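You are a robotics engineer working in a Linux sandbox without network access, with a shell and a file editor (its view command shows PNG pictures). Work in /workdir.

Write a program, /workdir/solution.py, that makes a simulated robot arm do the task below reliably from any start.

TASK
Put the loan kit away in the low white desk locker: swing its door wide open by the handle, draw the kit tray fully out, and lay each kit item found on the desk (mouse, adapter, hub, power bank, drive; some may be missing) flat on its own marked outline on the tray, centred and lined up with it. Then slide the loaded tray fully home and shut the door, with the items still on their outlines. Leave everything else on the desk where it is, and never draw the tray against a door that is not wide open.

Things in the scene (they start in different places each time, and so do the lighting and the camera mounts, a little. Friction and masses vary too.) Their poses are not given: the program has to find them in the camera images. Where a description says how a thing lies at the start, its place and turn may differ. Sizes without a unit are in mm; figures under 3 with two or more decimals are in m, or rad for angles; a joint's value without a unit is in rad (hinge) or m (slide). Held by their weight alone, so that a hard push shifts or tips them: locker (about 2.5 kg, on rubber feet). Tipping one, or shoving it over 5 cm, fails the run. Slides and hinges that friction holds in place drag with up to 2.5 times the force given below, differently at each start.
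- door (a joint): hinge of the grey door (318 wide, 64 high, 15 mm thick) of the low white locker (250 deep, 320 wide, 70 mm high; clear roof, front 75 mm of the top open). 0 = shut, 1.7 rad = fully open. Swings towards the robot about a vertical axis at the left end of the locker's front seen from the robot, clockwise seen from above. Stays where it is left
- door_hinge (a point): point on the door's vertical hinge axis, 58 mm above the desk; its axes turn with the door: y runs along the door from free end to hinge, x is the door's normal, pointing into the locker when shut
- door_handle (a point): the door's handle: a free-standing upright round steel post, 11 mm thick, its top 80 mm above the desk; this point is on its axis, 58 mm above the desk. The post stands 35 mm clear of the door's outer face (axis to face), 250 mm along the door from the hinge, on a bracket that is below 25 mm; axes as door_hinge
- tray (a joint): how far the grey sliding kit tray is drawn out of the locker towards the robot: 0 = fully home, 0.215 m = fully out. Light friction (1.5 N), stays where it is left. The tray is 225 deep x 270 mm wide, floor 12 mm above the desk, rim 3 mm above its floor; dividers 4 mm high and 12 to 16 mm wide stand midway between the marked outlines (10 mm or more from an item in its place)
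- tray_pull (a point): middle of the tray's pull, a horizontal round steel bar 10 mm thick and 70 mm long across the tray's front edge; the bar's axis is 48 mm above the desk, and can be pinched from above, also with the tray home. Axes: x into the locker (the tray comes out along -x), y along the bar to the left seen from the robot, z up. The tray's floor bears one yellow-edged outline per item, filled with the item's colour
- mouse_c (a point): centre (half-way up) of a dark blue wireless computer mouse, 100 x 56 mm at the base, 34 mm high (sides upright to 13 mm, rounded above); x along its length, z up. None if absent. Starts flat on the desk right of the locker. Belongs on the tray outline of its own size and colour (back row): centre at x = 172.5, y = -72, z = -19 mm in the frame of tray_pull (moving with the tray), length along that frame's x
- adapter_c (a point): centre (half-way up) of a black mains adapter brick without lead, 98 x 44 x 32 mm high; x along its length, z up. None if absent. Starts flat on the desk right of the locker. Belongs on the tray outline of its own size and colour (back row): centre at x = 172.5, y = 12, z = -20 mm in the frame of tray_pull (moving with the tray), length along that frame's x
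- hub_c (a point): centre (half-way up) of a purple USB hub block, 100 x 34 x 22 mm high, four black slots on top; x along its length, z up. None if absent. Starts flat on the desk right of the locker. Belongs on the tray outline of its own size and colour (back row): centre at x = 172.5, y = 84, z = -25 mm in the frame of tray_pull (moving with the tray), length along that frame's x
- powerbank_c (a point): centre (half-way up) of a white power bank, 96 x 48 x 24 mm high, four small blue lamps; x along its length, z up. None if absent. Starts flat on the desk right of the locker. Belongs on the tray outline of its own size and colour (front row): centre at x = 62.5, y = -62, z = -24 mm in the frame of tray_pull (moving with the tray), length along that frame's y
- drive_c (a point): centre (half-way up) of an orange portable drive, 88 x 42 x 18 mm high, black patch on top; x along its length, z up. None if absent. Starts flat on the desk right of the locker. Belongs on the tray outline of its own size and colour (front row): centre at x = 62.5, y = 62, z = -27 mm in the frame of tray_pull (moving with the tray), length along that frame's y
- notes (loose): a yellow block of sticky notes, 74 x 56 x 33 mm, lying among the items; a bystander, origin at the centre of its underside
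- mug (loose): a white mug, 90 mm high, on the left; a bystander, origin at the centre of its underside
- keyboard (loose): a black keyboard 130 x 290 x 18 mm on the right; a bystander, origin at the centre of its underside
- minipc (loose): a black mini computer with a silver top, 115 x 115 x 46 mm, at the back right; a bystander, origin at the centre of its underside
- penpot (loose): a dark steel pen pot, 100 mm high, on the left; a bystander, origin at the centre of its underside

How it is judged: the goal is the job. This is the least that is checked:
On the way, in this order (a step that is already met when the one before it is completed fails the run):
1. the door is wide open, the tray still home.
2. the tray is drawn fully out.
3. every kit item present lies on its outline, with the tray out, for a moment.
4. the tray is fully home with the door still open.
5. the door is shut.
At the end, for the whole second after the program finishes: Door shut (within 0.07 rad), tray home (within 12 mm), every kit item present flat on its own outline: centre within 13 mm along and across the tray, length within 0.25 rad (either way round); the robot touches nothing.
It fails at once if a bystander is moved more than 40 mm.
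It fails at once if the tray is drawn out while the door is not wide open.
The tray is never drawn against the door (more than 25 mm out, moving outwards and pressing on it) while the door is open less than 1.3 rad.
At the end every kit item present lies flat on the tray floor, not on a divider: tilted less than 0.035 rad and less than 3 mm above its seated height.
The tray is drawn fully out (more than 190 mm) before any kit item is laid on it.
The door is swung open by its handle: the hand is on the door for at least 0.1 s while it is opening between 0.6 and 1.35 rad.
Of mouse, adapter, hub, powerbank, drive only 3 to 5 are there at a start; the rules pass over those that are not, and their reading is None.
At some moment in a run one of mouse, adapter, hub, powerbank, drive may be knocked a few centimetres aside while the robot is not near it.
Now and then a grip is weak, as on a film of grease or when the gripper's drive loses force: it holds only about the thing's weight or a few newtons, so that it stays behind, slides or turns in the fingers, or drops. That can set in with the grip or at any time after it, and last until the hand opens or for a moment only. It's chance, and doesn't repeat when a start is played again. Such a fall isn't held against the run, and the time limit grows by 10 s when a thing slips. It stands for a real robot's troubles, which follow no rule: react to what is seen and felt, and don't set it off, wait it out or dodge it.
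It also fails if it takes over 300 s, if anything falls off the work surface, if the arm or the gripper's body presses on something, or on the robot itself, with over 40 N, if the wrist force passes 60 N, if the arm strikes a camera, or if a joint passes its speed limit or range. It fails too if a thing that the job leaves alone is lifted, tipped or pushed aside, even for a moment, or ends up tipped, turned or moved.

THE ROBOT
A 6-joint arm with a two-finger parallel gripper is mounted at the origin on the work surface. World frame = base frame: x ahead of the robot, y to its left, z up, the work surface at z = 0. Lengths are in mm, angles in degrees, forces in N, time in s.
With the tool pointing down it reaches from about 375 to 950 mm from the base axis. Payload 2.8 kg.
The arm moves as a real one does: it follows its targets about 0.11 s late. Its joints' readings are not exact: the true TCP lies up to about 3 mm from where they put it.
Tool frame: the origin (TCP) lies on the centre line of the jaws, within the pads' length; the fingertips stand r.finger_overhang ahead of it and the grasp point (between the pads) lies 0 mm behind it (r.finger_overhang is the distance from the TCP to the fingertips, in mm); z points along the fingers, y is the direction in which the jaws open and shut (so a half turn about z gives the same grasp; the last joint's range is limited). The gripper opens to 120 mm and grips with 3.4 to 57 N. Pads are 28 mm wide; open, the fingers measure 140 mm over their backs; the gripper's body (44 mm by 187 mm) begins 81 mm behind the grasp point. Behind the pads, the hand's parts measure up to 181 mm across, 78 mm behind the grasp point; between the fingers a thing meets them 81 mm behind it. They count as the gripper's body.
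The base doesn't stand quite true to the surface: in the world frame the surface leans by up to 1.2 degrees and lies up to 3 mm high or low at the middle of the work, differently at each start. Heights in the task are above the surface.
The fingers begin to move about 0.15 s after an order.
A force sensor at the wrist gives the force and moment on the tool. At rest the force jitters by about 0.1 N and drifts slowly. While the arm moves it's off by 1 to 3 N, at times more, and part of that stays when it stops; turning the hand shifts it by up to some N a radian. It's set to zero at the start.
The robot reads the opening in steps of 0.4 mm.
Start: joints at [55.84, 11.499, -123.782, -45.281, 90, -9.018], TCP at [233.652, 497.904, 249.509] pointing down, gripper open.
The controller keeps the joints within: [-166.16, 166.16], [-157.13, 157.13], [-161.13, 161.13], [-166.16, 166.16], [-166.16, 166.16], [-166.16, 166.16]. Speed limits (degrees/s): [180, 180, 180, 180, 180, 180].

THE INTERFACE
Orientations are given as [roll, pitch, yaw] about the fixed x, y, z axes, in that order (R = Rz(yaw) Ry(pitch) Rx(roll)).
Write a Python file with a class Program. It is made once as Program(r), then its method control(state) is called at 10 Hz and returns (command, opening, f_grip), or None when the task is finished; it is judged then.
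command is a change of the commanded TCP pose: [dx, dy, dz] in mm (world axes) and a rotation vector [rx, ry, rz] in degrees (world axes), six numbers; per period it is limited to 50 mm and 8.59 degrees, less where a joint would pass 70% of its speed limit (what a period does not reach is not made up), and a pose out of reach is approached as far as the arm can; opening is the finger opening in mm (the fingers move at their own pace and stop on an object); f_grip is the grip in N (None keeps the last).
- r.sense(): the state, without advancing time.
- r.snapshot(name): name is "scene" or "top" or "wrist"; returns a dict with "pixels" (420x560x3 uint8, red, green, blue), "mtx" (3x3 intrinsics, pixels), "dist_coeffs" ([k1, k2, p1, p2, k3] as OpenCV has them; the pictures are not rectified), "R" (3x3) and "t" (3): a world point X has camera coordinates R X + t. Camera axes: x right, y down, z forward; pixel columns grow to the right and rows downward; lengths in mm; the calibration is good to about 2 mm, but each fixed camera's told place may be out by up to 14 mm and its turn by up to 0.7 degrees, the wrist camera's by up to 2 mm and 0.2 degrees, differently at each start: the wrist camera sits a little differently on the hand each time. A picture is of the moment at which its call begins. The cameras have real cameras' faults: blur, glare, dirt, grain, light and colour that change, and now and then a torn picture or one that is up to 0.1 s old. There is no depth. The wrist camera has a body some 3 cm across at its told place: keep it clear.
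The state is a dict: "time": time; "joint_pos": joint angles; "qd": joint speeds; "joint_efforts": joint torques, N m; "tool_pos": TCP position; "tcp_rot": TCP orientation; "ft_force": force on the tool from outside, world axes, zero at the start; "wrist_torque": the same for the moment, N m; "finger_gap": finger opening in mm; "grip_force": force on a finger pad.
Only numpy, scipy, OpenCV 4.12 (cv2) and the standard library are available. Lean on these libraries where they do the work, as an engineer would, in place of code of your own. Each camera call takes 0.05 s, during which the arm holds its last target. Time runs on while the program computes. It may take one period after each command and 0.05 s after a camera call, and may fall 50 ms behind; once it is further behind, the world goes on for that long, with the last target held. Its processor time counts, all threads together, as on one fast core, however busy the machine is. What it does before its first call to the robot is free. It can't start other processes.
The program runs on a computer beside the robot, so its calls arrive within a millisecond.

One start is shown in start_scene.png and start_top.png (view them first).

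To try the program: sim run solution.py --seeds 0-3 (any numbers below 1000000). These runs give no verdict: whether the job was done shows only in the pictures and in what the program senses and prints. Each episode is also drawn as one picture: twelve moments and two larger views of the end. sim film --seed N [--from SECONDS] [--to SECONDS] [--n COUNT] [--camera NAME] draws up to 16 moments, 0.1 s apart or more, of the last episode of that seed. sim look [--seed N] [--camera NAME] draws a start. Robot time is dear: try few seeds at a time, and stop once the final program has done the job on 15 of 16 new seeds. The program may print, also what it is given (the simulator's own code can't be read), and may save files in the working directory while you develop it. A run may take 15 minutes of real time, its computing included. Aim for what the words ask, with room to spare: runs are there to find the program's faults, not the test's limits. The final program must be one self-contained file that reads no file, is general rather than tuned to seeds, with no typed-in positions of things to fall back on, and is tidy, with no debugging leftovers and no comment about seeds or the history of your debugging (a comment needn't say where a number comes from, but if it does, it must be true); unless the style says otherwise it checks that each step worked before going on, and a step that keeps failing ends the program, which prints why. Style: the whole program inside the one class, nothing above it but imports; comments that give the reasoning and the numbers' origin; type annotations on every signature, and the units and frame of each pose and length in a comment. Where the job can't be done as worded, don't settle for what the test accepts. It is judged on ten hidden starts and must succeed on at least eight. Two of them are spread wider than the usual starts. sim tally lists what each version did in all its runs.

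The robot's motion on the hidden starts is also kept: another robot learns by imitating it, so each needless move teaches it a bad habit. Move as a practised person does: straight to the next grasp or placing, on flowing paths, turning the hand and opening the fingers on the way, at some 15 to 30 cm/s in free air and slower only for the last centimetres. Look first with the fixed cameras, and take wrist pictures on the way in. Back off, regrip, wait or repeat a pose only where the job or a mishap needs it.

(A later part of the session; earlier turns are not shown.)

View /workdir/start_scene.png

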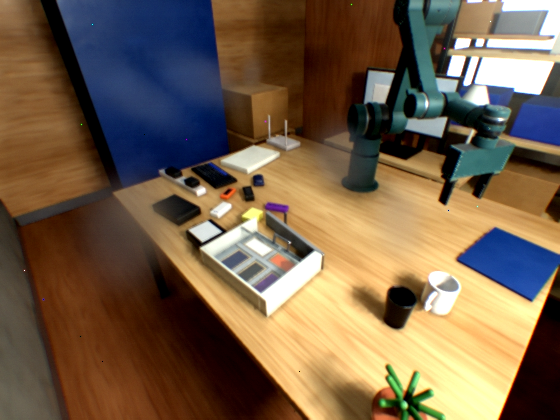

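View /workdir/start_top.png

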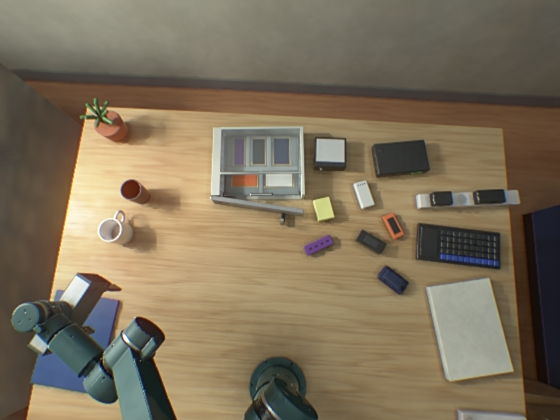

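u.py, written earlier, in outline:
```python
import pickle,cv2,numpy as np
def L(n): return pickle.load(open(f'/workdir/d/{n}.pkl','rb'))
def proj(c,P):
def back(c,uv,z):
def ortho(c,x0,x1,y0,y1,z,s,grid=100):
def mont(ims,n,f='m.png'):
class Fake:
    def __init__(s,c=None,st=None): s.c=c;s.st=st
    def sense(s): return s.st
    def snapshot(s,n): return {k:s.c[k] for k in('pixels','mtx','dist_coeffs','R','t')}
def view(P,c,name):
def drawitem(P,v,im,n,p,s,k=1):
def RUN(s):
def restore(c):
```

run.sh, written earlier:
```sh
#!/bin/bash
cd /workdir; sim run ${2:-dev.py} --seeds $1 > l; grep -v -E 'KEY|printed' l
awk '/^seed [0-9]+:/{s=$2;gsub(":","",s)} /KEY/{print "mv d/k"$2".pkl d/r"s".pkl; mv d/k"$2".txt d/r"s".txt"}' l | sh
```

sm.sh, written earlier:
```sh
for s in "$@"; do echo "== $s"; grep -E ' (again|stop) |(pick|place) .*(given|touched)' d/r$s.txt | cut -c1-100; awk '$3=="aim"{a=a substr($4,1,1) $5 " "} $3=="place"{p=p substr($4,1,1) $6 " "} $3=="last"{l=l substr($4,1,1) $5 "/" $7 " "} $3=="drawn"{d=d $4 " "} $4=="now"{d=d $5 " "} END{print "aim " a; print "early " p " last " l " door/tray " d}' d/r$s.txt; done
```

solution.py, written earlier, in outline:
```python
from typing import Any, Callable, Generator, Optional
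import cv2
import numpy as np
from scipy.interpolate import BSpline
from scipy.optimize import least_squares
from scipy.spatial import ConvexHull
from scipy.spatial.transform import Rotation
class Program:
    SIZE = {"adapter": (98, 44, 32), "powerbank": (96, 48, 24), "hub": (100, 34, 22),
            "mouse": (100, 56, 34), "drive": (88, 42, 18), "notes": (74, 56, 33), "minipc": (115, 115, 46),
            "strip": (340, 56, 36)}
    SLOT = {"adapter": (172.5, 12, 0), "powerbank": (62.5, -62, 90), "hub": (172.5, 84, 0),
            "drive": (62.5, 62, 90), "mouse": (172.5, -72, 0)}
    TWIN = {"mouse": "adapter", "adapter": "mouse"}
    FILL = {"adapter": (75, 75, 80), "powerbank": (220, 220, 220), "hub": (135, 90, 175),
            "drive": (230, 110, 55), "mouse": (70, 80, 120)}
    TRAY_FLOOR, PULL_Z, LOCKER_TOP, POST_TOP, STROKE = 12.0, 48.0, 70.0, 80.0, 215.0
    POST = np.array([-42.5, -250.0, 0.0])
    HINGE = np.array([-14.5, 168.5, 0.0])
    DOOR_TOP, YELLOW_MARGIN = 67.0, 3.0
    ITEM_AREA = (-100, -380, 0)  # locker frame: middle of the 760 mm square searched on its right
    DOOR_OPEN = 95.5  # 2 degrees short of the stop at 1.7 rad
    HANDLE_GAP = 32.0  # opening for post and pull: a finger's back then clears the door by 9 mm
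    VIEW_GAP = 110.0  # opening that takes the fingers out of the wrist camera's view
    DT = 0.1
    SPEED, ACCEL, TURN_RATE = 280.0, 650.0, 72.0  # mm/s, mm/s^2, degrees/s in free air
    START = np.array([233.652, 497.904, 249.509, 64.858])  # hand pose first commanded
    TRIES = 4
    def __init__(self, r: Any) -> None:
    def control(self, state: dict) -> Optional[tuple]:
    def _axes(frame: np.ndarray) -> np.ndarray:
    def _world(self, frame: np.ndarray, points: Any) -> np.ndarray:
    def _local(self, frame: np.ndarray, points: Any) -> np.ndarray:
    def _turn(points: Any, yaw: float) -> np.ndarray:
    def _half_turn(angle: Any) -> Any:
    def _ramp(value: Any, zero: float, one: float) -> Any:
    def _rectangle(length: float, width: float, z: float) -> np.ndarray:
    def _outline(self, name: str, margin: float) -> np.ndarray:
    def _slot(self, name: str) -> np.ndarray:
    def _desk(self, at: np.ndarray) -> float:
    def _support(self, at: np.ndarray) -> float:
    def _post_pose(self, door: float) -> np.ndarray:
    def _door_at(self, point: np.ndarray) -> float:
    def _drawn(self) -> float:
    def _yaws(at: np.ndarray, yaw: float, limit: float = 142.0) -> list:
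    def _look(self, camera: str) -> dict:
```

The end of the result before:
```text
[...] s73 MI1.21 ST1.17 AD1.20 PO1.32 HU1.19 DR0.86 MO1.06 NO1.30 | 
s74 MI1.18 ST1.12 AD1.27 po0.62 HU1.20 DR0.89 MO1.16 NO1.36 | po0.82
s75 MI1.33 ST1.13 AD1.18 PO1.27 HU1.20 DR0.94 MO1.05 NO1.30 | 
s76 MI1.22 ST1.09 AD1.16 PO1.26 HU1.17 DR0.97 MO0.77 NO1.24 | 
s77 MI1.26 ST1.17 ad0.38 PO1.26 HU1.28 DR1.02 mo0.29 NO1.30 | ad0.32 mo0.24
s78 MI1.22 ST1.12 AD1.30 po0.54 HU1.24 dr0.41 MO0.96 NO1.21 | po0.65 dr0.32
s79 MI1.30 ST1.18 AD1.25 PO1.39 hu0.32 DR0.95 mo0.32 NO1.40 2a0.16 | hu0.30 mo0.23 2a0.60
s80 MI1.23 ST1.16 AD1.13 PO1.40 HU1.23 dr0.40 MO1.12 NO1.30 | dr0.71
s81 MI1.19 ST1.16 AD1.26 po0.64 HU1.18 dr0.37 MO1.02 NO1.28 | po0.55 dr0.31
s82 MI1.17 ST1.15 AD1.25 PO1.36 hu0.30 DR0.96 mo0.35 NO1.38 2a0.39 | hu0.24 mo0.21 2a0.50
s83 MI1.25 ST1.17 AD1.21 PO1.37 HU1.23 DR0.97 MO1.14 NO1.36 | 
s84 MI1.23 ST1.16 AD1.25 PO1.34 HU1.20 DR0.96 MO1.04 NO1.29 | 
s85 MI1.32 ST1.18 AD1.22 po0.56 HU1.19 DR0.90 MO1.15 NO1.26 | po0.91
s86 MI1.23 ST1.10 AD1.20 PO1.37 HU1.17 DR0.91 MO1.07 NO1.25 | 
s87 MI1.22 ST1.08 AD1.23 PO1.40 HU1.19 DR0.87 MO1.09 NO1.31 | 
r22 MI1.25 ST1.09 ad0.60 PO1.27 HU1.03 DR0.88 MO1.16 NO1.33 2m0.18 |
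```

```bash
cd /workdir; cat > t8.py <<'E'
from u import *
from solution import Program
class Q(Program):
    def _spot(s,v,n,*a):
        r=super()._spot(v,n,*a);s.o.append((v['camera'],n,r));return r
ims=[]
for i in (0,2,19,23,35,49,61,85,80,22,74,66):
    d=L(f's{i}');P=Q(None);P.o=[];v=view(P,d['top'],'top');P.tray=P._find_locker(v);P.locker=P.tray.copy();list(P._survey(v,P._clutter(v),0));k=dict(P.items)
    w=view(P,d['scene'],'scene');list(P._survey(w,P._clutter(w),.3))
    for vv in(v,w):
        im=ortho(vv,250,950,-850,50,25,3,0);px=lambda p:np.int32((np.array([50,950])-p[...,1::-1])/3)
        for n,p in k.items():cv2.polylines(im,[px(P._turn(P._rectangle(*P.SIZE[n]),p[2])+p)],True,(0,255,0))
        for c,n,(s,p) in P.o:
            if c==vv['camera'] and s>.5 and (n not in k or c=='scene'):cv2.circle(im,px(p).tolist(),4,(0,0,255),-1)
        ims.append(im)
mont(ims,6)
E
python3 t8.py
```

View /workdir/m.png

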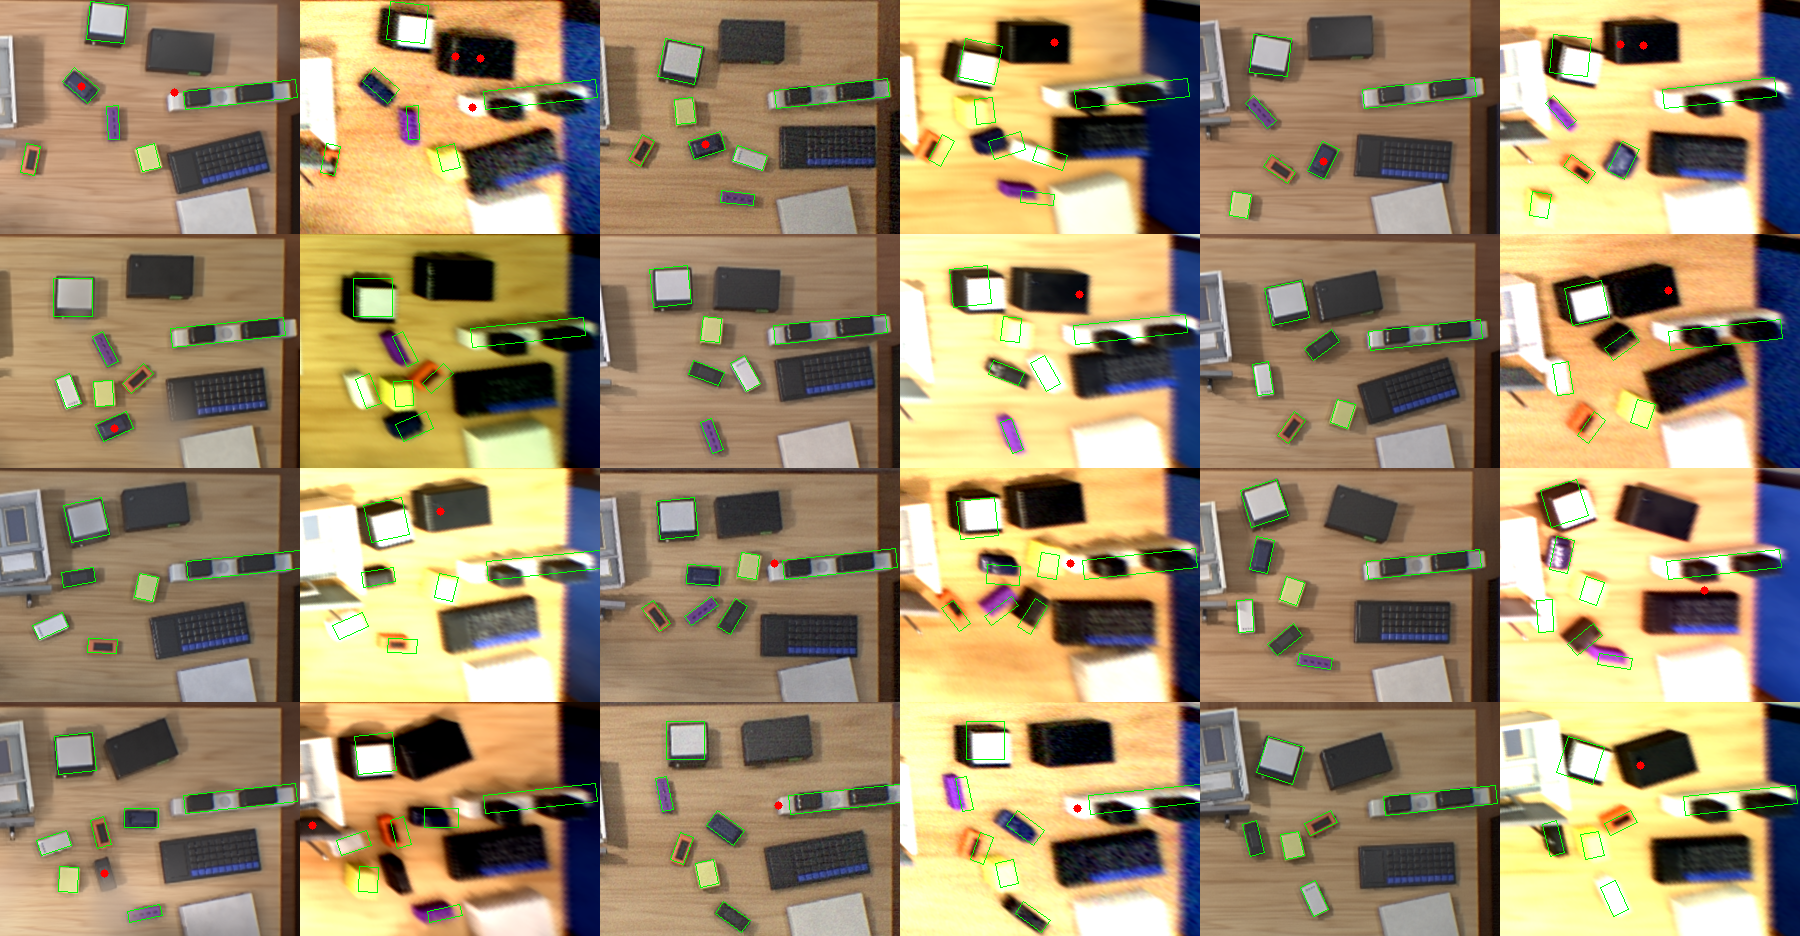

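```bash
cd /workdir && wc solution.py && sed -n 1,520p solution.py
```

```bash
cd /workdir && cat t1.py dev.py run.sh sm.sh ed.py; cat t8.py
```

```text
 1299  9810 78473 solution.py
from typing import Any, Callable, Generator, Optional

import cv2
import numpy as np
from scipy.interpolate import BSpline
from scipy.optimize import least_squares
from scipy.spatial import ConvexHull
from scipy.spatial.transform import Rotation


class Program:
    """Puts the loan kit away: open door, draw tray, load it, push it home, shut door.

    Lengths are in mm, angles in degrees, forces in N, times in s. Frames and poses:
    - world: the robot's base frame.
    - frame: [x, y, z, roll, pitch, yaw] in the world. The tray frame has the axes of
      tray_pull and its origin on the desk below the pull, so its z is height above the
      desk. The locker frame is where the tray frame is with the tray home.
    - hand pose: [x, y, z, yaw] of the TCP in the world, fingers square to the desk.
    - item pose: [x, y, yaw] of an item's centre and length in the world.
    The job is written as nested generators; each yield is one control period.
    """

    # Length, width, height: from the task, but for the power strip, measured in top pictures.
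    SIZE = {"adapter": (98, 44, 32), "powerbank": (96, 48, 24), "hub": (100, 34, 22),
            "mouse": (100, 56, 34), "drive": (88, 42, 18), "notes": (74, 56, 33), "minipc": (115, 115, 46),
            "strip": (340, 56, 36)}
    # From the task: x, y, yaw of each outline in the tray frame. Listed by falling height
    # of the upright sides, the order of loading: the first items forgive an error in the
    # desk's height, and setting them down measures that error for the low ones.
    SLOT = {"adapter": (172.5, 12, 0), "powerbank": (62.5, -62, 90), "hub": (172.5, 84, 0),
            "drive": (62.5, 62, 90), "mouse": (172.5, -72, 0)}
    # In some light these two look alike; the fingers tell them apart by their width.
    TWIN = {"mouse": "adapter", "adapter": "mouse"}
    # RGB of the outlines, roughly as the top camera shows them on a tray of grey 150.
    FILL = {"adapter": (75, 75, 80), "powerbank": (220, 220, 220), "hub": (135, 90, 175),
            "drive": (230, 110, 55), "mouse": (70, 80, 120)}
    # From the task: heights above the desk, and the tray's stroke.
    TRAY_FLOOR, PULL_Z, LOCKER_TOP, POST_TOP, STROKE = 12.0, 48.0, 70.0, 80.0, 215.0
    # The post in the door's axes, from the hinge: 35 + half of 15 out, 250 along.
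    POST = np.array([-42.5, -250.0, 0.0])
    # Measured in wrist pictures: the hinge in the locker frame, the height of the door's
    # top, and how far an outline's yellow line lies outside the item's footprint.
    HINGE = np.array([-14.5, 168.5, 0.0])
    DOOR_TOP, YELLOW_MARGIN = 67.0, 3.0
    ITEM_AREA = (-100, -380, 0)  # locker frame: middle of the 760 mm square searched on its right
    DOOR_OPEN = 95.5  # 2 degrees short of the stop at 1.7 rad
    HANDLE_GAP = 32.0  # opening for post and pull: a finger's back then clears the door by 9 mm
    VIEW_GAP = 110.0  # opening that takes the fingers out of the wrist camera's view

    DT = 0.1
    SPEED, ACCEL, TURN_RATE = 280.0, 650.0, 72.0  # mm/s, mm/s^2, degrees/s in free air
    START = np.array([233.652, 497.904, 249.509, 64.858])  # hand pose first commanded
    TRIES = 4

    def __init__(self, r: Any) -> None:
        cv2.setNumThreads(1)  # the time of all threads counts, so more only add overhead
        self.r = r
        self.state: dict = {}
        self.pose = self.START.copy()  # commanded hand pose
        self.rot = Rotation.from_euler("xz", [180, self.pose[3]], degrees=True)  # in the world
        self.opening, self.grip = 120.0, 15.0
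        self.tare = np.zeros(3)  # wrist force just before the last grip, world axes
        self.weight = 0.0  # upward wrist force during the last free move
        self.lean = np.zeros(3)  # the hand's lean with the desk: world rotation vector, rad
        self.locker = np.zeros(6)  # locker frame
        self.tray = np.zeros(6)  # tray frame
        self.door = 0.0  # door angle
        self.measured = False  # whether the wrist camera has seen the locker yet
        self.slope = np.zeros(2)  # felt correction to the desk's dz/dx, dz/dy in the world
        self.touches = 0
        self.top_shift = np.zeros(3)  # correction to the top camera's told place, world
        self.items: dict = {}  # item pose where each thing was last seen
        self.first_clutter: Optional[Callable] = None  # see _clutter; from the first top picture
        self.placed: set = set()  # items on their outlines
        self.laid: set = set()  # items last let go on their outlines
        self.handled: set = set()  # items that have been in the fingers
        self.lost: set = set()  # items that must be looked for before the next try
        self.ruled_out: set = set()  # sightings that a close look did not bear out
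        self.attempts = dict.fromkeys(self.SLOT, 0)
        self.checked: set = set()  # placed items inspected since the hand was last away
        self.doubted: set = set()  # placed items that looked wrong in their last picture
        self.held: Optional[np.ndarray] = None  # corners of the item in the fingers, tool frame
        self.chores: list = []  # generators of picture work, spread over the periods
        self.job = self._job()

    def control(self, state: dict) -> Optional[tuple]:
        self.state = state
        if self.chores and next(self.chores[0], "finished"):
            self.chores.pop(0)
        try:
            return next(self.job, None)
        except RuntimeError as why:
            print(f"Stopped: {why}")
            return None

    # ------------------------------------------------------------------ geometry

    @staticmethod
    def _axes(frame: np.ndarray) -> np.ndarray:
        """Rotation matrix of a frame."""
        return Rotation.from_euler("xyz", frame[3:], degrees=True).as_matrix()

    def _world(self, frame: np.ndarray, points: Any) -> np.ndarray:
        """Points (..., 3) of a frame in the world."""
        return np.asarray(points, float) @ self._axes(frame).T + frame[:3]

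    def _local(self, frame: np.ndarray, points: Any) -> np.ndarray:
        """World points (..., 3) in a frame."""
        return (np.asarray(points, float) - frame[:3]) @ self._axes(frame)

    @staticmethod
    def _turn(points: Any, yaw: float) -> np.ndarray:
        """Points (..., 3) turned about z."""
        c, s = np.cos(np.radians(yaw)), np.sin(np.radians(yaw))
        return np.asarray(points, float) @ np.array([[c, s, 0], [-s, c, 0], [0, 0, 1]])

    @staticmethod
    def _half_turn(angle: Any) -> Any:
        """An angle folded into -90..90: items and jaws are the same either way round."""
        return (angle + 90) % 180 - 90

    @staticmethod
    def _ramp(value: Any, zero: float, one: float) -> Any:
        """A soft threshold."""
        return np.clip((value - zero) / (one - zero), 0, 1)

    @staticmethod
    def _rectangle(length: float, width: float, z: float) -> np.ndarray:
        """Corners (4, 3) of a level rectangle about the z axis."""
        return np.array([[1, 1, 1], [1, -1, 1], [-1, -1, 1], [-1, 1, 1]]) * [length / 2, width / 2, z]

    def _outline(self, name: str, margin: float) -> np.ndarray:
        """Corners of an item's outline, grown by a margin, in the tray frame."""
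        (length, width, _), (x, y, yaw) = self.SIZE[name], self.SLOT[name]
        corners = self._rectangle(length + 2 * margin, width + 2 * margin, self.TRAY_FLOOR)
        return self._turn(corners, yaw) + [x, y, 0]

    def _slot(self, name: str) -> np.ndarray:
        """The item pose in which an item belongs."""
        x, y, yaw = self.SLOT[name]
        return np.r_[self._world(self.tray, [x, y, self.TRAY_FLOOR])[:2], self.tray[5] + yaw]

    def _desk(self, at: np.ndarray) -> float:
        """World z of the desk below a world point."""
        normal = self._axes(self.tray)[:, 2]
        middle = self._world(self.tray, [120, 0, 0])
        return float(middle[2] + (self.slope - normal[:2] / normal[2]) @ (at[:2] - middle[:2]))

    def _support(self, at: np.ndarray) -> float:
        """World z of what an item at a world point rests on: locker roof, tray or desk."""
        desk = self._desk(at)
        x, y, _ = self._local(self.locker, [at[0], at[1], desk])
        if 68 < x < 243 and -150 < y < 170 and self._drawn() > 160:
            return desk + self.LOCKER_TOP
        x, y, _ = self._local(self.tray, [at[0], at[1], desk])
        return desk + (self.TRAY_FLOOR if 0 < x < 235 and abs(y) < 137 else 0)

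    def _post_pose(self, door: float) -> np.ndarray:
        """Hand pose on the post's top 25 mm. The jaws close square to the door, so that a
        pad pushes the post along and the swing does not rest on friction."""
        post = self.HINGE + self._turn(self.POST, -door) + [0, 0, self.POST_TOP - 14]
        return np.r_[self._world(self.locker, post), self.locker[5] + 90 - door]

    def _door_at(self, point: np.ndarray) -> float:
        """The door angle at which the post is nearest to a world point."""
        x, y, _ = self._local(self.locker, point) - self.HINGE
        return float(np.degrees(np.arctan2(-x, -y) - np.arctan2(-self.POST[0], -self.POST[1])))

    def _drawn(self) -> float:
        """How far the tray is out."""
        return float(-self._local(self.locker, self.tray[:3])[0])

    @staticmethod
    def _yaws(at: np.ndarray, yaw: float, limit: float = 142.0) -> list:
        """The hand yaws that give a grasp at a world point with joint 6 within +-`limit`.
        Joint 6 = joint 1 - yaw; the wrist stands 86 mm beside the arm's plane."""
        joint1 = np.degrees(np.arctan2(at[1], at[0]) - np.arcsin(86 / max(np.hypot(*at[:2]), 200)))
        return [yaw + 180 * k for k in range(-3, 4) if abs(joint1 - yaw - 180 * k) < limit]

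    # ------------------------------------------------------------------- cameras

    def _look(self, camera: str) -> dict:
        """A snapshot, with its world position "eye" and a mask "free" of the hand."""
        state = self.r.sense()
        view = {key: np.array(value) for key, value in self.r.snapshot(camera).items()}
        if camera == "top":
            view["t"] = view["t"] - view["R"] @ self.top_shift
        view["camera"], view["eye"] = camera, -view["R"].T @ view["t"]
        view["free"] = np.ones(view["pixels"].shape[:2], np.float32)
        if camera == "wrist":
            view["free"][352:] = 0  # the rows that show the gripper's body
            tool = np.r_[state["tool_pos"], state["tcp_rot"]]
            for side in (-1, 1):  # a finger in the tool frame, thicker at its root
                finger = np.vstack([self._rectangle(31, 11, 12) + [0, 3.5, 0],
                                    self._rectangle(33, 18, -70) + [0, 7, 0]])
                finger = (finger + [0, state["finger_gap"] / 2, 0]) * [1, side, 1]
                self._fill(view["free"], self._project(view, self._world(tool, finger)), 0)
            if self.held is not None:
                self._fill(view["free"], self._project(view, self._world(tool, self.held)), 0)
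        return view

    @staticmethod
    def _fill(image: np.ndarray, corners: np.ndarray, value: Any) -> np.ndarray:
        """Paints the convex hull of some pixel positions, to 1/16 pixel."""
        return cv2.fillConvexPoly(image, cv2.convexHull(np.int32(np.round(corners * 16))), value, shift=4)

    @staticmethod
    def _project(view: dict, points: np.ndarray) -> np.ndarray:
        """Pixels (..., 2) of world points. This is OpenCV's lens model; cv2.projectPoints
        also works out Jacobians, which is too slow for whole maps within a period."""
        p = points @ view["R"].T + view["t"]
        depth = np.maximum(p[..., 2], 1)
        x, y = np.clip(p[..., 0] / depth, -1.1, 1.1), np.clip(p[..., 1] / depth, -1.1, 1.1)
        k1, k2, p1, p2, k3 = view["dist_coeffs"]
        r2 = x * x + y * y
        gain = 1 + r2 * (k1 + r2 * (k2 + r2 * k3)) + 2 * (p1 * y + p2 * x)
        return np.stack([x * gain + p2 * r2, y * gain + p1 * r2], -1) * np.diag(view["mtx"])[:2] + view["mtx"][:2, 2]

    @staticmethod
    def _sample(image: np.ndarray, pixels: np.ndarray) -> np.ndarray:
        """Image values at pixel positions (m, n, 2); 0 outside the picture."""
        return cv2.remap(image, pixels.astype(np.float32), None, cv2.INTER_LINEAR)

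    @staticmethod
    def _grid(centre: np.ndarray, half: int, step: float) -> np.ndarray:
        """A level square of points about a centre: x along the columns, y down the rows."""
        x, y = np.meshgrid(*[np.arange(-half, half + 1) * step] * 2)
        return np.dstack([x, y, 0 * x]) + centre

    @staticmethod
    def _yellow(view: dict) -> np.ndarray:
        """How much each pixel stands out as a thin yellow line, in grey levels."""
        if "yellow" not in view:
            red, green, blue = cv2.split(view["pixels"].astype(np.float32))
            yellow = cv2.GaussianBlur(np.minimum(red, 1.7 * green - 0.7 * red) - blue, (0, 0), 1)  # not orange
            ridge = cv2.morphologyEx(yellow, cv2.MORPH_TOPHAT, np.ones((13, 13), np.uint8))
            view["yellow"] = np.clip(np.minimum(ridge, yellow + 10), 0, None) * view["free"]
        return view["yellow"]

    def _find_locker(self, view: dict) -> Optional[np.ndarray]:
        """The tray frame, roughly, from the five coloured outlines in a fixed camera."""
        def tint(image: np.ndarray) -> np.ndarray:
            log = np.log(image.astype(np.float32) + 20)
            return log - 0.6 * log.mean(2, keepdims=True)  # colour counts more than shade

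        step, half = 5.0, 22
        grid = self._grid(np.array([620, 0, self.TRAY_FLOOR]), 115, step)[:, 50:-25]  # the reach ahead
        desk = tint(self._sample(view["pixels"], self._project(view, grid)))
        best, frame = 0.55, None  # a true match correlates by 0.74 or more
        for yaw in np.arange(-45, 46, 3.0):
            pattern = np.full((2 * half + 1, 2 * half + 1, 3), 150, np.uint8)
            for name, fill in self.FILL.items():
                corners = self._turn(self._outline(name, -step / 2) - [125, 0, 0], yaw)
                self._fill(pattern, corners[:, :2] / step + half, fill)
            _, score, _, (col, row) = cv2.minMaxLoc(cv2.matchTemplate(desk, tint(pattern), cv2.TM_CCOEFF_NORMED))
            if score > best:
                origin = grid[row + half, col + half] - self._turn([125, 0, self.TRAY_FLOOR], yaw)
                best, frame = score, np.r_[origin, 0, 0, yaw]
        return frame

    def _fit_tray(self, view: dict, search: float) -> Optional[tuple]:
        """(tray frame, points used) from the yellow lines of the outlines in a wrist
        picture, looked for within `search` mm of the present frame."""
        points, normals = [], []
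        for name in self.SLOT:
            corners = self._outline(name, self.YELLOW_MARGIN)
            for a, b in zip(corners, np.roll(corners, 1, 0)):
                side = np.linspace(a, b, int(np.linalg.norm(b - a) / 6))[1:-1]
                points += list(side)
< truncated lines 272-311 >
...ket lie best on edges in the picture."""
        edges = [([side * 7.5, y, self.DOOR_TOP], [1, 0, 0]) for side in (-1, 1) for y in range(-310, -10, 12)]
        edges += [([x, self.POST[1] + side * 7, 22], [0, 1, 0]) for side in (-1, 1) for x in range(-34, -12, 5)]
        for yaw in range(0, 360, 20):
            outward = self._turn([1, 0, 0], yaw)
            edges.append((self.POST + 5.5 * outward + [0, 0, self.POST_TOP - 1], outward))
        points, normals = np.array(edges, float).transpose(1, 0, 2)
        reach = max(1.5, np.linalg.norm(view["eye"] - self.tray[:3]) / view["mtx"][0, 0])  # a pixel or more
        pairs = np.vstack([points + reach * normals, points - reach * normals])
        turned = np.array([self._turn(pairs, -angle) for angle in angles]) + self.HINGE
        trials = (turned[:, None] + np.outer(drawn, [1, 0, 0])[:, None]).reshape(-1, len(pairs), 3)
        pixels = self._project(view, self._world(self.tray, trials))
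        log = np.log(cv2.GaussianBlur(view["pixels"].astype(np.float32), (0, 0), 0.7) + 20)
        step = np.subtract(*np.split(self._sample(log, pixels), 2, 1))
        free = np.minimum(*np.split(self._sample(view["free"], pixels), 2, 1)) > 0.99
        # Grey against wood changes red - blue, which shadows and grain hardly do.
        contrast = np.abs(step.mean(2)) + 2 * np.abs(step[..., 0] - step[..., 2])
        score = np.where(free, contrast / (contrast + 0.4), 0.25).mean(1)
        i, j = np.unravel_index(score.argmax(), (len(angles), len(drawn)))
        return float(angles[i]), float(drawn[j])

    def _likeness(self, view: dict, log: np.ndarray, name: str, step: float) -> np.ndarray:
        """0..1: how much each pixel of a log-RGB map (`step` mm a pixel) looks like a thing.
        Colours are scaled by the wood's, which takes out exposure and contrast; the
        thresholds lie between the values sampled from the things under many lightings."""
        if "wood" not in view:
            rgb = np.log(cv2.blur(view["pixels"], (5, 5))[100:350:6, 100:480:6].reshape(-1, 3) + 10.0)
            warm = rgb[:, 0] - rgb[:, 1]
            wood = rgb[(warm > 0.04) & (warm < 0.45) & (rgb[:, 1] - rgb[:, 2] > 0.1)]
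            wood = np.median(wood, 0) if len(wood) > 50 else np.median(rgb) + np.array([0.3, 0, -0.4])
            # In the wrist camera, wood less warm than is usual at that exposure betrays a blue cast.
            cast = np.clip(np.interp(np.exp(wood[1]), [150, 225], [0.7, 0.48]) - wood[0] + wood[2], 0, 0.35)
            view["grey"] = np.float32([-0.43, 0, 0.57]) * float(cast * (view["camera"] == "wrist"))
            view["wood"] = wood - view["grey"]
        wood_r, wood_g, wood_b = map(float, view["wood"])
        scale = max(wood_r - wood_b, 0.38)
        tint = log - view.get("grey", np.float32(0))
        red, blue = (tint[..., 0] - tint[..., 1]) / scale, (tint[..., 2] - tint[..., 1]) / scale
        light, redder = (log[..., 1] - wood_g) / scale, red - max((wood_r - wood_g) / scale, 0.42)
        ramp = self._ramp
        sheen = 0.25 * (view["camera"] == "wrist")  # from close by, dark tops mirror the lamps
        if name in ("plain", "strip"):  # black, grey or white, unlike wood in shadow or in glare
            return ramp(red - blue + 0.25 * ramp(light, -0.5, 0.0), 0.6, 0.35)
        if name == "hub":
            return ramp(red, 0.12, 0.38) * ramp(blue, 0.05, 0.45)
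        if name == "mouse":
            return ramp(blue - red, 0.1, 0.45) * ramp(red, 0.45, 0.2) * ramp(light - sheen, 0.0, -0.6)
        if name == "adapter":
            neutral = ramp(blue - red, -0.7, -0.3) * ramp(blue, 0.65, 0.35) * ramp(np.minimum(red, blue), 0.3, 0.15)
            return neutral * ramp(light - sheen, -0.4, -0.9)
        if name == "powerbank":  # the top camera need not tell it from the tray, so allows more shade
            return ramp(blue - red, -0.5, -0.15) * ramp(blue, -0.3, -0.1) * ramp(light - 2 * sheen, -1.0, -0.2)
        if name == "minipc":  # its silver top, grown by the black rim
            top = (ramp(blue - red, -0.7, -0.35) * ramp(light, -1.0, -0.4)).astype(np.float32)
            return cv2.dilate(top, None, iterations=round(5 / step))
        if name == "notes":
            return ramp(red * scale / (wood_r - wood_g), 0.7, 0.35) * ramp(blue, -0.1, -0.25) * ramp(light, -0.4, 0.1)
        lit = ramp(light + np.maximum(redder, 4 * redder - 0.9), -0.9, -0.4)  # wood in shadow is reddish too
        orange = (ramp(redder, 0.12, 0.32) * ramp(blue, 0.0, -0.25) * lit).astype(np.float32)
        disc = cv2.getStructuringElement(cv2.MORPH_ELLIPSE, (int(38 / step) | 1,) * 2)
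        orange = cv2.morphologyEx(orange, cv2.MORPH_CLOSE, disc)  # takes in the black patch
        # Overexposed, orange clips to the colour of wood. The patch, some 60 x 26 mm and ringed
        # by warm colour, still shows, and the drive is painted around it.
        if view["camera"] == "wrist":
            cold = np.uint8((red - blue < 0.28) & (blue < 0.5))
            for contour in cv2.findContours(cold, cv2.RETR_LIST, cv2.CHAIN_APPROX_SIMPLE)[0]:
                centre, sides, angle = cv2.minAreaRect(contour)
                short, long = (np.sort(sides) + 1) * step
                solid = -cv2.contourArea(contour, True) > 0.7 * sides[0] * sides[1]
                if solid and 18 < short < 33 and 50 < long < 70:
                    size = np.array(self.SIZE[name][:2])[::1 if sides[0] > sides[1] else -1] / step - 1
                    self._fill(orange, cv2.boxPoints((centre, tuple(size), angle)), 1)
        return orange

    def _match(self, view: dict, name: str, near: np.ndarray, radius: float, step: float,
               yaws: np.ndarray, penalty: Optional[Callable] = None) -> tuple:
        """(score, item pose) of the best match within `radius` of a world point. The picture
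        is redrawn as a map at the height of the thing's widest top edge, `step` mm a pixel.
        The score is its colour inside less its colour around (up to 1), plus how well
        edges follow its silhouette (up to 1), less a `penalty` of world points."""
        length, width, height = self.SIZE[name]
        shoulder = 15 if name == "mouse" else height - 1.5
        centre = np.r_[near[:2], self._support(near) + shoulder]
        half = int((np.hypot(length, width) / 2 + 20) / step)
        grid = self._grid(centre, half + int(radius / step), step)
        pixels = self._project(view, grid)
        free = cv2.erode(np.float32(self._sample(view["free"], pixels) > 0.99), None, iterations=2)
        if "smooth" not in view:
            view["smooth"] = cv2.GaussianBlur(view["pixels"].astype(np.float32), (0, 0), 0.7)
        log = np.log(cv2.GaussianBlur(self._sample(view["smooth"], pixels), (0, 0), 1 / step) + 10)
        colour = self._likeness(view, log, name, step).astype(np.float32) * free
        # Edges as doubled-angle vectors, so that a correlation rewards the right direction.
        gx, gy = (cv2.Sobel(log, cv2.CV_32F, *order, scale=0.25) for order in ((1, 0), (0, 1)))
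        power = (gx * gx + gy * gy).mean(2) + 1e-9
        gain = free / (np.sqrt(power) * (np.sqrt(power) + 0.2))
        if view["camera"] == "wrist":  # sharp enough to ask that an edge border on the colour
            gain *= 0.3 + 0.7 * cv2.dilate(self._ramp(colour, 0.1, 0.6), None, iterations=int(np.ceil(3 / step)))
        maps = [colour, colour, (gx * gx - gy * gy).mean(2) * gain, (2 * gx * gy).mean(2) * gain, 0 * free]
        # Colour that the tray itself explains says little. Its yellow lines say more: an item
        # hides those behind it, which tells it from its bare outline.
        part = self._tray_parts(view, grid)
        if part.any():
            share = np.bincount(part.ravel(), colour.ravel(), 10) / (np.bincount(part.ravel(), free.ravel(), 10) + 1)
            share = self._ramp(share, 0.15, 0.6)
            share[:2] = 0
            yellow = self._ramp(self._sample(self._yellow(view), pixels), 8, 18)
            yellow *= cv2.dilate(np.uint8(part == 1), None, iterations=round(4 / step))
            if name == "drive":  # its rim can pass for a line
                yellow *= 1 - colour
            colour = colour * (1 - yellow)
            hidden = (part == 1) * colour * (1 - cv2.dilate(yellow, None))
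            maps[:2] = colour * (1 - 0.4 * share[part]), colour * (1 - share[part])
            maps[4] = (hidden - yellow) * 0.7 * step ** 2 / (2.5 * 2 * (length + width))
        maps = np.dstack(maps if part.any() else maps[:4]).astype(np.float32)
        places = grid[half:-half, half:-half]
        barred = 0.0 if penalty is None else penalty(places)

        best = (-np.inf, np.zeros(3))
        for yaw in yaws:
            box = self._turn(np.vstack([self._rectangle(length, width, z) for z in (0, 2 - shoulder)]), yaw)
            corners = (self._seen_at(view, box + centre, centre[2]) - centre[:2]) / step + half
            pattern = self._pattern(corners, half, step)[..., :maps.shape[2]]
            scores = cv2.matchTemplate(maps, pattern, cv2.TM_CCORR) - barred
            row, col = np.unravel_index(scores.argmax(), scores.shape)
            if scores[row, col] > best[0]:
                best = (float(scores[row, col]), np.r_[places[row, col, :2], yaw])
        return best

    def _tray_parts(self, view: dict, points: np.ndarray) -> np.ndarray:
        """What lies behind world points (m, n, 3) with the tray bare: 0 not the tray, 1 a yellow
        line, 2 floor, 3 a divider, 4 the locker's floor, 5 to 9 the fill of an outline."""
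        eye = self._local(self.tray, view["eye"])
        rays = self._local(self.tray, points) - eye
        x, y, _ = np.moveaxis(eye + rays * (self.TRAY_FLOOR - eye[2]) / rays[..., 2:], -1, 0)
        margins = []  # mm outside each item's footprint
        for name in self.SLOT:
            corners = self._outline(name, 0)
            (cx, cy, _), (sx, sy, _) = corners.mean(0), np.ptp(corners, axis=0) / 2
            margins.append(np.maximum(np.abs(x - cx) - sx, np.abs(y - cy) - sy))
        nearest, second = np.sort(margins, 0)[:2]
        return np.select([(x < 8) | (x > 440) | (np.abs(y) > 140), x > 235,
                          nearest < self.YELLOW_MARGIN - 1.25, nearest < self.YELLOW_MARGIN + 1.25,
                          (nearest > 9) & (second < 28)], [0, 4, 5 + np.argmin(margins, 0), 1, 3], 2)

    @staticmethod
    def _seen_at(view: dict, points: np.ndarray, z: float) -> np.ndarray:
        """World x, y where the lines of sight to world points cross the height z."""
        rays = points - view["eye"]
        return view["eye"][:2] + rays[:, :2] * (z - view["eye"][2]) / rays[:, 2:]

    def _pattern(self, corners: np.ndarray, half: int, step: float) -> np.ndarray:
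        """Colour and edge weights for a box whose 4 top and 4 bottom corners are given in
        map pixels. Its sides, whose shade is anyone's guess, carry no colour weight."""
        pixels = self._grid(np.array([half, half, 1]), half, 1).astype(np.float32).reshape(-1, 3).T
        # Distance outside the top face, and outside the silhouette.
        top, whole = ((ConvexHull(c).equations.astype(np.float32) @ pixels).max(0).reshape(2 * half + 1, -1)
                      for c in (corners[:4], corners))
        inside = self._ramp(top, 0.5, -0.5)
        around = self._ramp(whole, -0.5, 0.5) * (whole < 11 / step)
        rim = self._ramp(np.abs(whole), 1, 0)
        rim /= rim.sum()
        ny, nx = np.gradient(whole)
        return np.dstack([inside / inside.sum(), -around / around.sum(), rim * (nx * nx - ny * ny),
                          rim * 2 * nx * ny, self._ramp(whole, 0.5, -0.5)]).astype(np.float32)

    def _spot(self, view: dict, name: str, near: np.ndarray, radius: float,
              penalty: Optional[Callable] = None) -> tuple:
        """(score, item pose) of a thing within `radius` of a world point: coarse, then fine."""
        _, rough = self._match(view, name, near, radius, 4.0 if radius < 200 else 5.0, np.arange(0, 180, 12), penalty)
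        return self._match(view, name, rough, 10, 1.5, rough[2] + np.arange(-6, 7, 3), penalty)

    def _sight(self, view: dict, name: str, near: np.ndarray, radius: float) -> tuple:
        """_spot for an item in a wrist picture. Places count for less the farther they are from the
        item pose `near`, and much less where another item lies or in the shadow beside the open door."""
        def penalty(points: np.ndarray) -> np.ndarray:
            unlikely = self._covered(points * [1, 1, 0], self.items.keys() - {name})
            unlikely |= self._local(self.tray, points)[..., 1] > 140
            return 0.5 * unlikely + 0.001 * np.linalg.norm(points[..., :2] - near[:2], axis=-1)

        score, item = self._spot(view, name, near, radius, penalty)
        if np.linalg.norm(item[:2] - near[:2]) > 12:  # the coarse search can overlook a faint match
            unmoved = self._match(view, name, near, 7.5, 1.5, near[2:], penalty)
            score, item = max((score, item), unmoved, key=lambda match: match[0])
        if score < 0.9 and name in self.TWIN and name not in self.handled:
            return max((score, item), self._spot(view, self.TWIN[name], near, 40, penalty), key=lambda match: match[0])
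        if name == "adapter" and self._support(item) > self._desk(item):
            item = self._centre_on_label(view, item)
        return score, item

    def _centre_on_label(self, view: dict, item: np.ndarray) -> np.ndarray:
        """Refines the adapter's item pose. On the grey tray its silhouette merges with its shadow,
        but the faint edges of its top and of its label (50 x 25 mm in the pictures) do not."""
        centre = np.r_[item[:2], self._support(item) + self.SIZE["adapter"][2]]
        pattern = np.zeros((43, 97, 2), np.float32)  # weights for edges across, and along, its length
        for x, y, weight in ((25, 12, 1.0), (47, 20, 0.6)):
            pattern[21 - y:22 + y, [48 - x, 48 + x], 0] += weight / (4 * y)
            pattern[[21 - y, 21 + y], 48 - x:49 + x, 1] += weight / (4 * x)
        pattern -= pattern.mean((0, 1))  # the rest of the top is smooth
        best = (-np.inf, item)
        for yaw in item[2] + np.arange(-6, 7, 3):
            grid = self._turn(self._grid(np.zeros(3), 64, 1)[27:-27], yaw) + centre
            log = np.log(cv2.GaussianBlur(self._sample(view["smooth"], self._project(view, grid)).mean(2), (0, 0), 0.8) + 10)
            gy, gx = np.gradient(log)
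            edges = np.abs(np.dstack([cv2.blur(gx, (1, 7)), cv2.blur(gy, (7, 1))]))
            _, score, _, (col, row) = cv2.minMaxLoc(cv2.matchTemplate(edges / (edges + 0.015), pattern, cv2.TM_CCORR))
            if score > best[0]:
                best = (score, np.r_[grid[row + 21, col + 48, :2], yaw])
        return best[1]

    def _shown(self, view: dict, name: str, item: np.ndarray) -> float:
        """The share of a thing's top that a picture would show at an item pose."""
```

```text
from u import *
from solution import Program
import sys,os
from multiprocessing import Pool
class Q(Program):
    def _spot(s,v,n,*a):
        r=super()._spot(v,n,*a);s.o['2'+n if n in s.items else n]=r;return r
def f(i):
    c=RUN(i[1:])['V'][0] if i[0]=='r' else L(i)['top']
    P=Q(None);P.o={};v=view(P,c,'top');P.tray=P._find_locker(v);P.locker=P.tray.copy();P.door=P._fit_door(v,np.arange(0,45,.5),np.zeros(1))[0]
    P._dbg=lambda a,n,s:P.o.__setitem__(n,(s,));list(P._survey(v,P._clutter(v),0));o=P.o;P.o={};known=set(P.items)
    if i[0]=='s': w=view(P,L(i)['scene'],'scene');list(P._survey(w,P._clutter(w),.3))
    sc=' | '+' '.join(n[:2]+f'{s[0]:.2f}' for n,s in P.o.items())+' '.join(' +'+n for n in set(P.items)-known);P.o=o
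    im=np.ascontiguousarray(v['pixels'][...,::-1])
    for n,p in P.items.items():
        uv=P._project(v,np.r_[p[:2],20]).astype(int);cv2.putText(im,'X' if n=='minipc' else n[0].upper(),(uv[0]+5,uv[1]-5),0,.45,(0,0,255),2)
    im=im[80:350,150:470].copy();cv2.putText(im,i,(5,262),0,.6,(0,0,0),2)
    bad='NOTES' if 'notes' in P.items and P._swept(P._footprint('notes',P.items['notes'],0)).any() else ''
    return im,f'{i} '+' '.join((n[:2].upper() if n in known else n[:2])+f'{s[0]:.2f}' for n,s in P.o.items())+sc+bad
R=Pool(4).map(f,sys.argv[1:])
print('\n'.join(r[1] for r in R))
mont([r[0] for r in R[:36]],6)
if len(R)>36:mont([r[0] for r in R[36:72]],6,'m1.png')
import sys,pickle,numpy as np
sys.path.insert(0,'/workdir')
import solution
np.set_printoptions(precision=1,suppress=True,linewidth=200)
def fm(a):
    if isinstance(a,(float,np.floating)): return f'{a:.2f}'
    if isinstance(a,(list,tuple)): return '('+' '.join(map(fm,a))+')'
    if isinstance(a,dict): return ' '.join(k+fm(v) for k,v in a.items())
    return str(a)
class Program(solution.Program):
    def __init__(s,r):
        super().__init__(r);s.L=[];s.V=[];s.T=[]
    def _dbg(s,*a): s.T.append(f"{s.state['time']:.1f} #{len(s.V)-1} "+' '.join(map(fm,a)))
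    def _look(s,c):
        st=s.r.sense();v=super()._look(c);s.V.append(dict({k:v[k] for k in('pixels','mtx','dist_coeffs','R','t')},st=st,cam=c,tray=s.tray.copy(),locker=s.locker.copy(),slope=s.slope.copy(),items=dict(s.items),placed=set(s.placed)));return v
    def control(s,st):
        try: o=super().control(st)
        except Exception:
            import traceback;print(traceback.format_exc()[-500:]);o=None
        s.L.append((st,s.pose.copy(),s.opening))
        if o is None:
            s._look('wrist');s._look('top');s._look('scene')
            k=int(abs(s.V[0]['t'][0]*1000))%100000
            import cv2
            for v in s.V: v['pixels']=cv2.imencode('.jpg',v['pixels'],[1,93,cv2.IMWRITE_JPEG_SAMPLING_FACTOR,cv2.IMWRITE_JPEG_SAMPLING_FACTOR_444])[1]
            pickle.dump(dict(L=s.L,V=s.V),open(f'/workdir/d/k{k}.pkl','wb'));open(f'/workdir/d/k{k}.txt','w').write('\n'.join(s.T)+'\n');print('KEY',k)
        return o
#!/bin/bash
cd /workdir; sim run ${2:-dev.py} --seeds $1 > l; grep -v -E 'KEY|printed' l
awk '/^seed [0-9]+:/{s=$2;gsub(":","",s)} /KEY/{print "mv d/k"$2".pkl d/r"s".pkl; mv d/k"$2".txt d/r"s".txt"}' l | sh
for s in "$@"; do echo "== $s"; grep -E ' (again|stop) |(pick|place) .*(given|touched)' d/r$s.txt | cut -c1-100; awk '$3=="aim"{a=a substr($4,1,1) $5 " "} $3=="place"{p=p substr($4,1,1) $6 " "} $3=="last"{l=l substr($4,1,1) $5 "/" $7 " "} $3=="drawn"{d=d $4 " "} $4=="now"{d=d $5 " "} END{print "aim " a; print "early " p " last " l " door/tray " d}' d/r$s.txt; done
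def edit(*pairs,f='/workdir/solution.py'):
    s=open(f).read()
    for p in pairs:
        if len(p)==2:
            assert s.count(p[0])==1,(s.count(p[0]),p[0]); s=s.replace(*p)
        else:
            i=s.index(p[0]);j=s.index(p[1],i);s=s[:i]+p[2]+s[j:]
    open(f,'w').write(s)
from u import *
from solution import Program
class Q(Program):
    def _spot(s,v,n,*a):
        r=super()._spot(v,n,*a);s.o.append((v['camera'],n,r));return r
ims=[]
for i in (0,2,19,23,35,49,61,85,80,22,74,66):
    d=L(f's{i}');P=Q(None);P.o=[];v=view(P,d['top'],'top');P.tray=P._find_locker(v);P.locker=P.tray.copy();list(P._survey(v,P._clutter(v),0));k=dict(P.items)
    w=view(P,d['scene'],'scene');list(P._survey(w,P._clutter(w),.3))
    for vv in(v,w):
        im=ortho(vv,250,950,-850,50,25,3,0);px=lambda p:np.int32((np.array([50,950])-p[...,1::-1])/3)
        for n,p in k.items():cv2.polylines(im,[px(P._turn(P._rectangle(*P.SIZE[n]),p[2])+p)],True,(0,255,0))
        for c,n,(s,p) in P.o:
            if c==vv['camera'] and s>.5 and (n not in k or c=='scene'):cv2.circle(im,px(p).tolist(),4,(0,0,255),-1)
        ims.append(im)
mont(ims,6)
```

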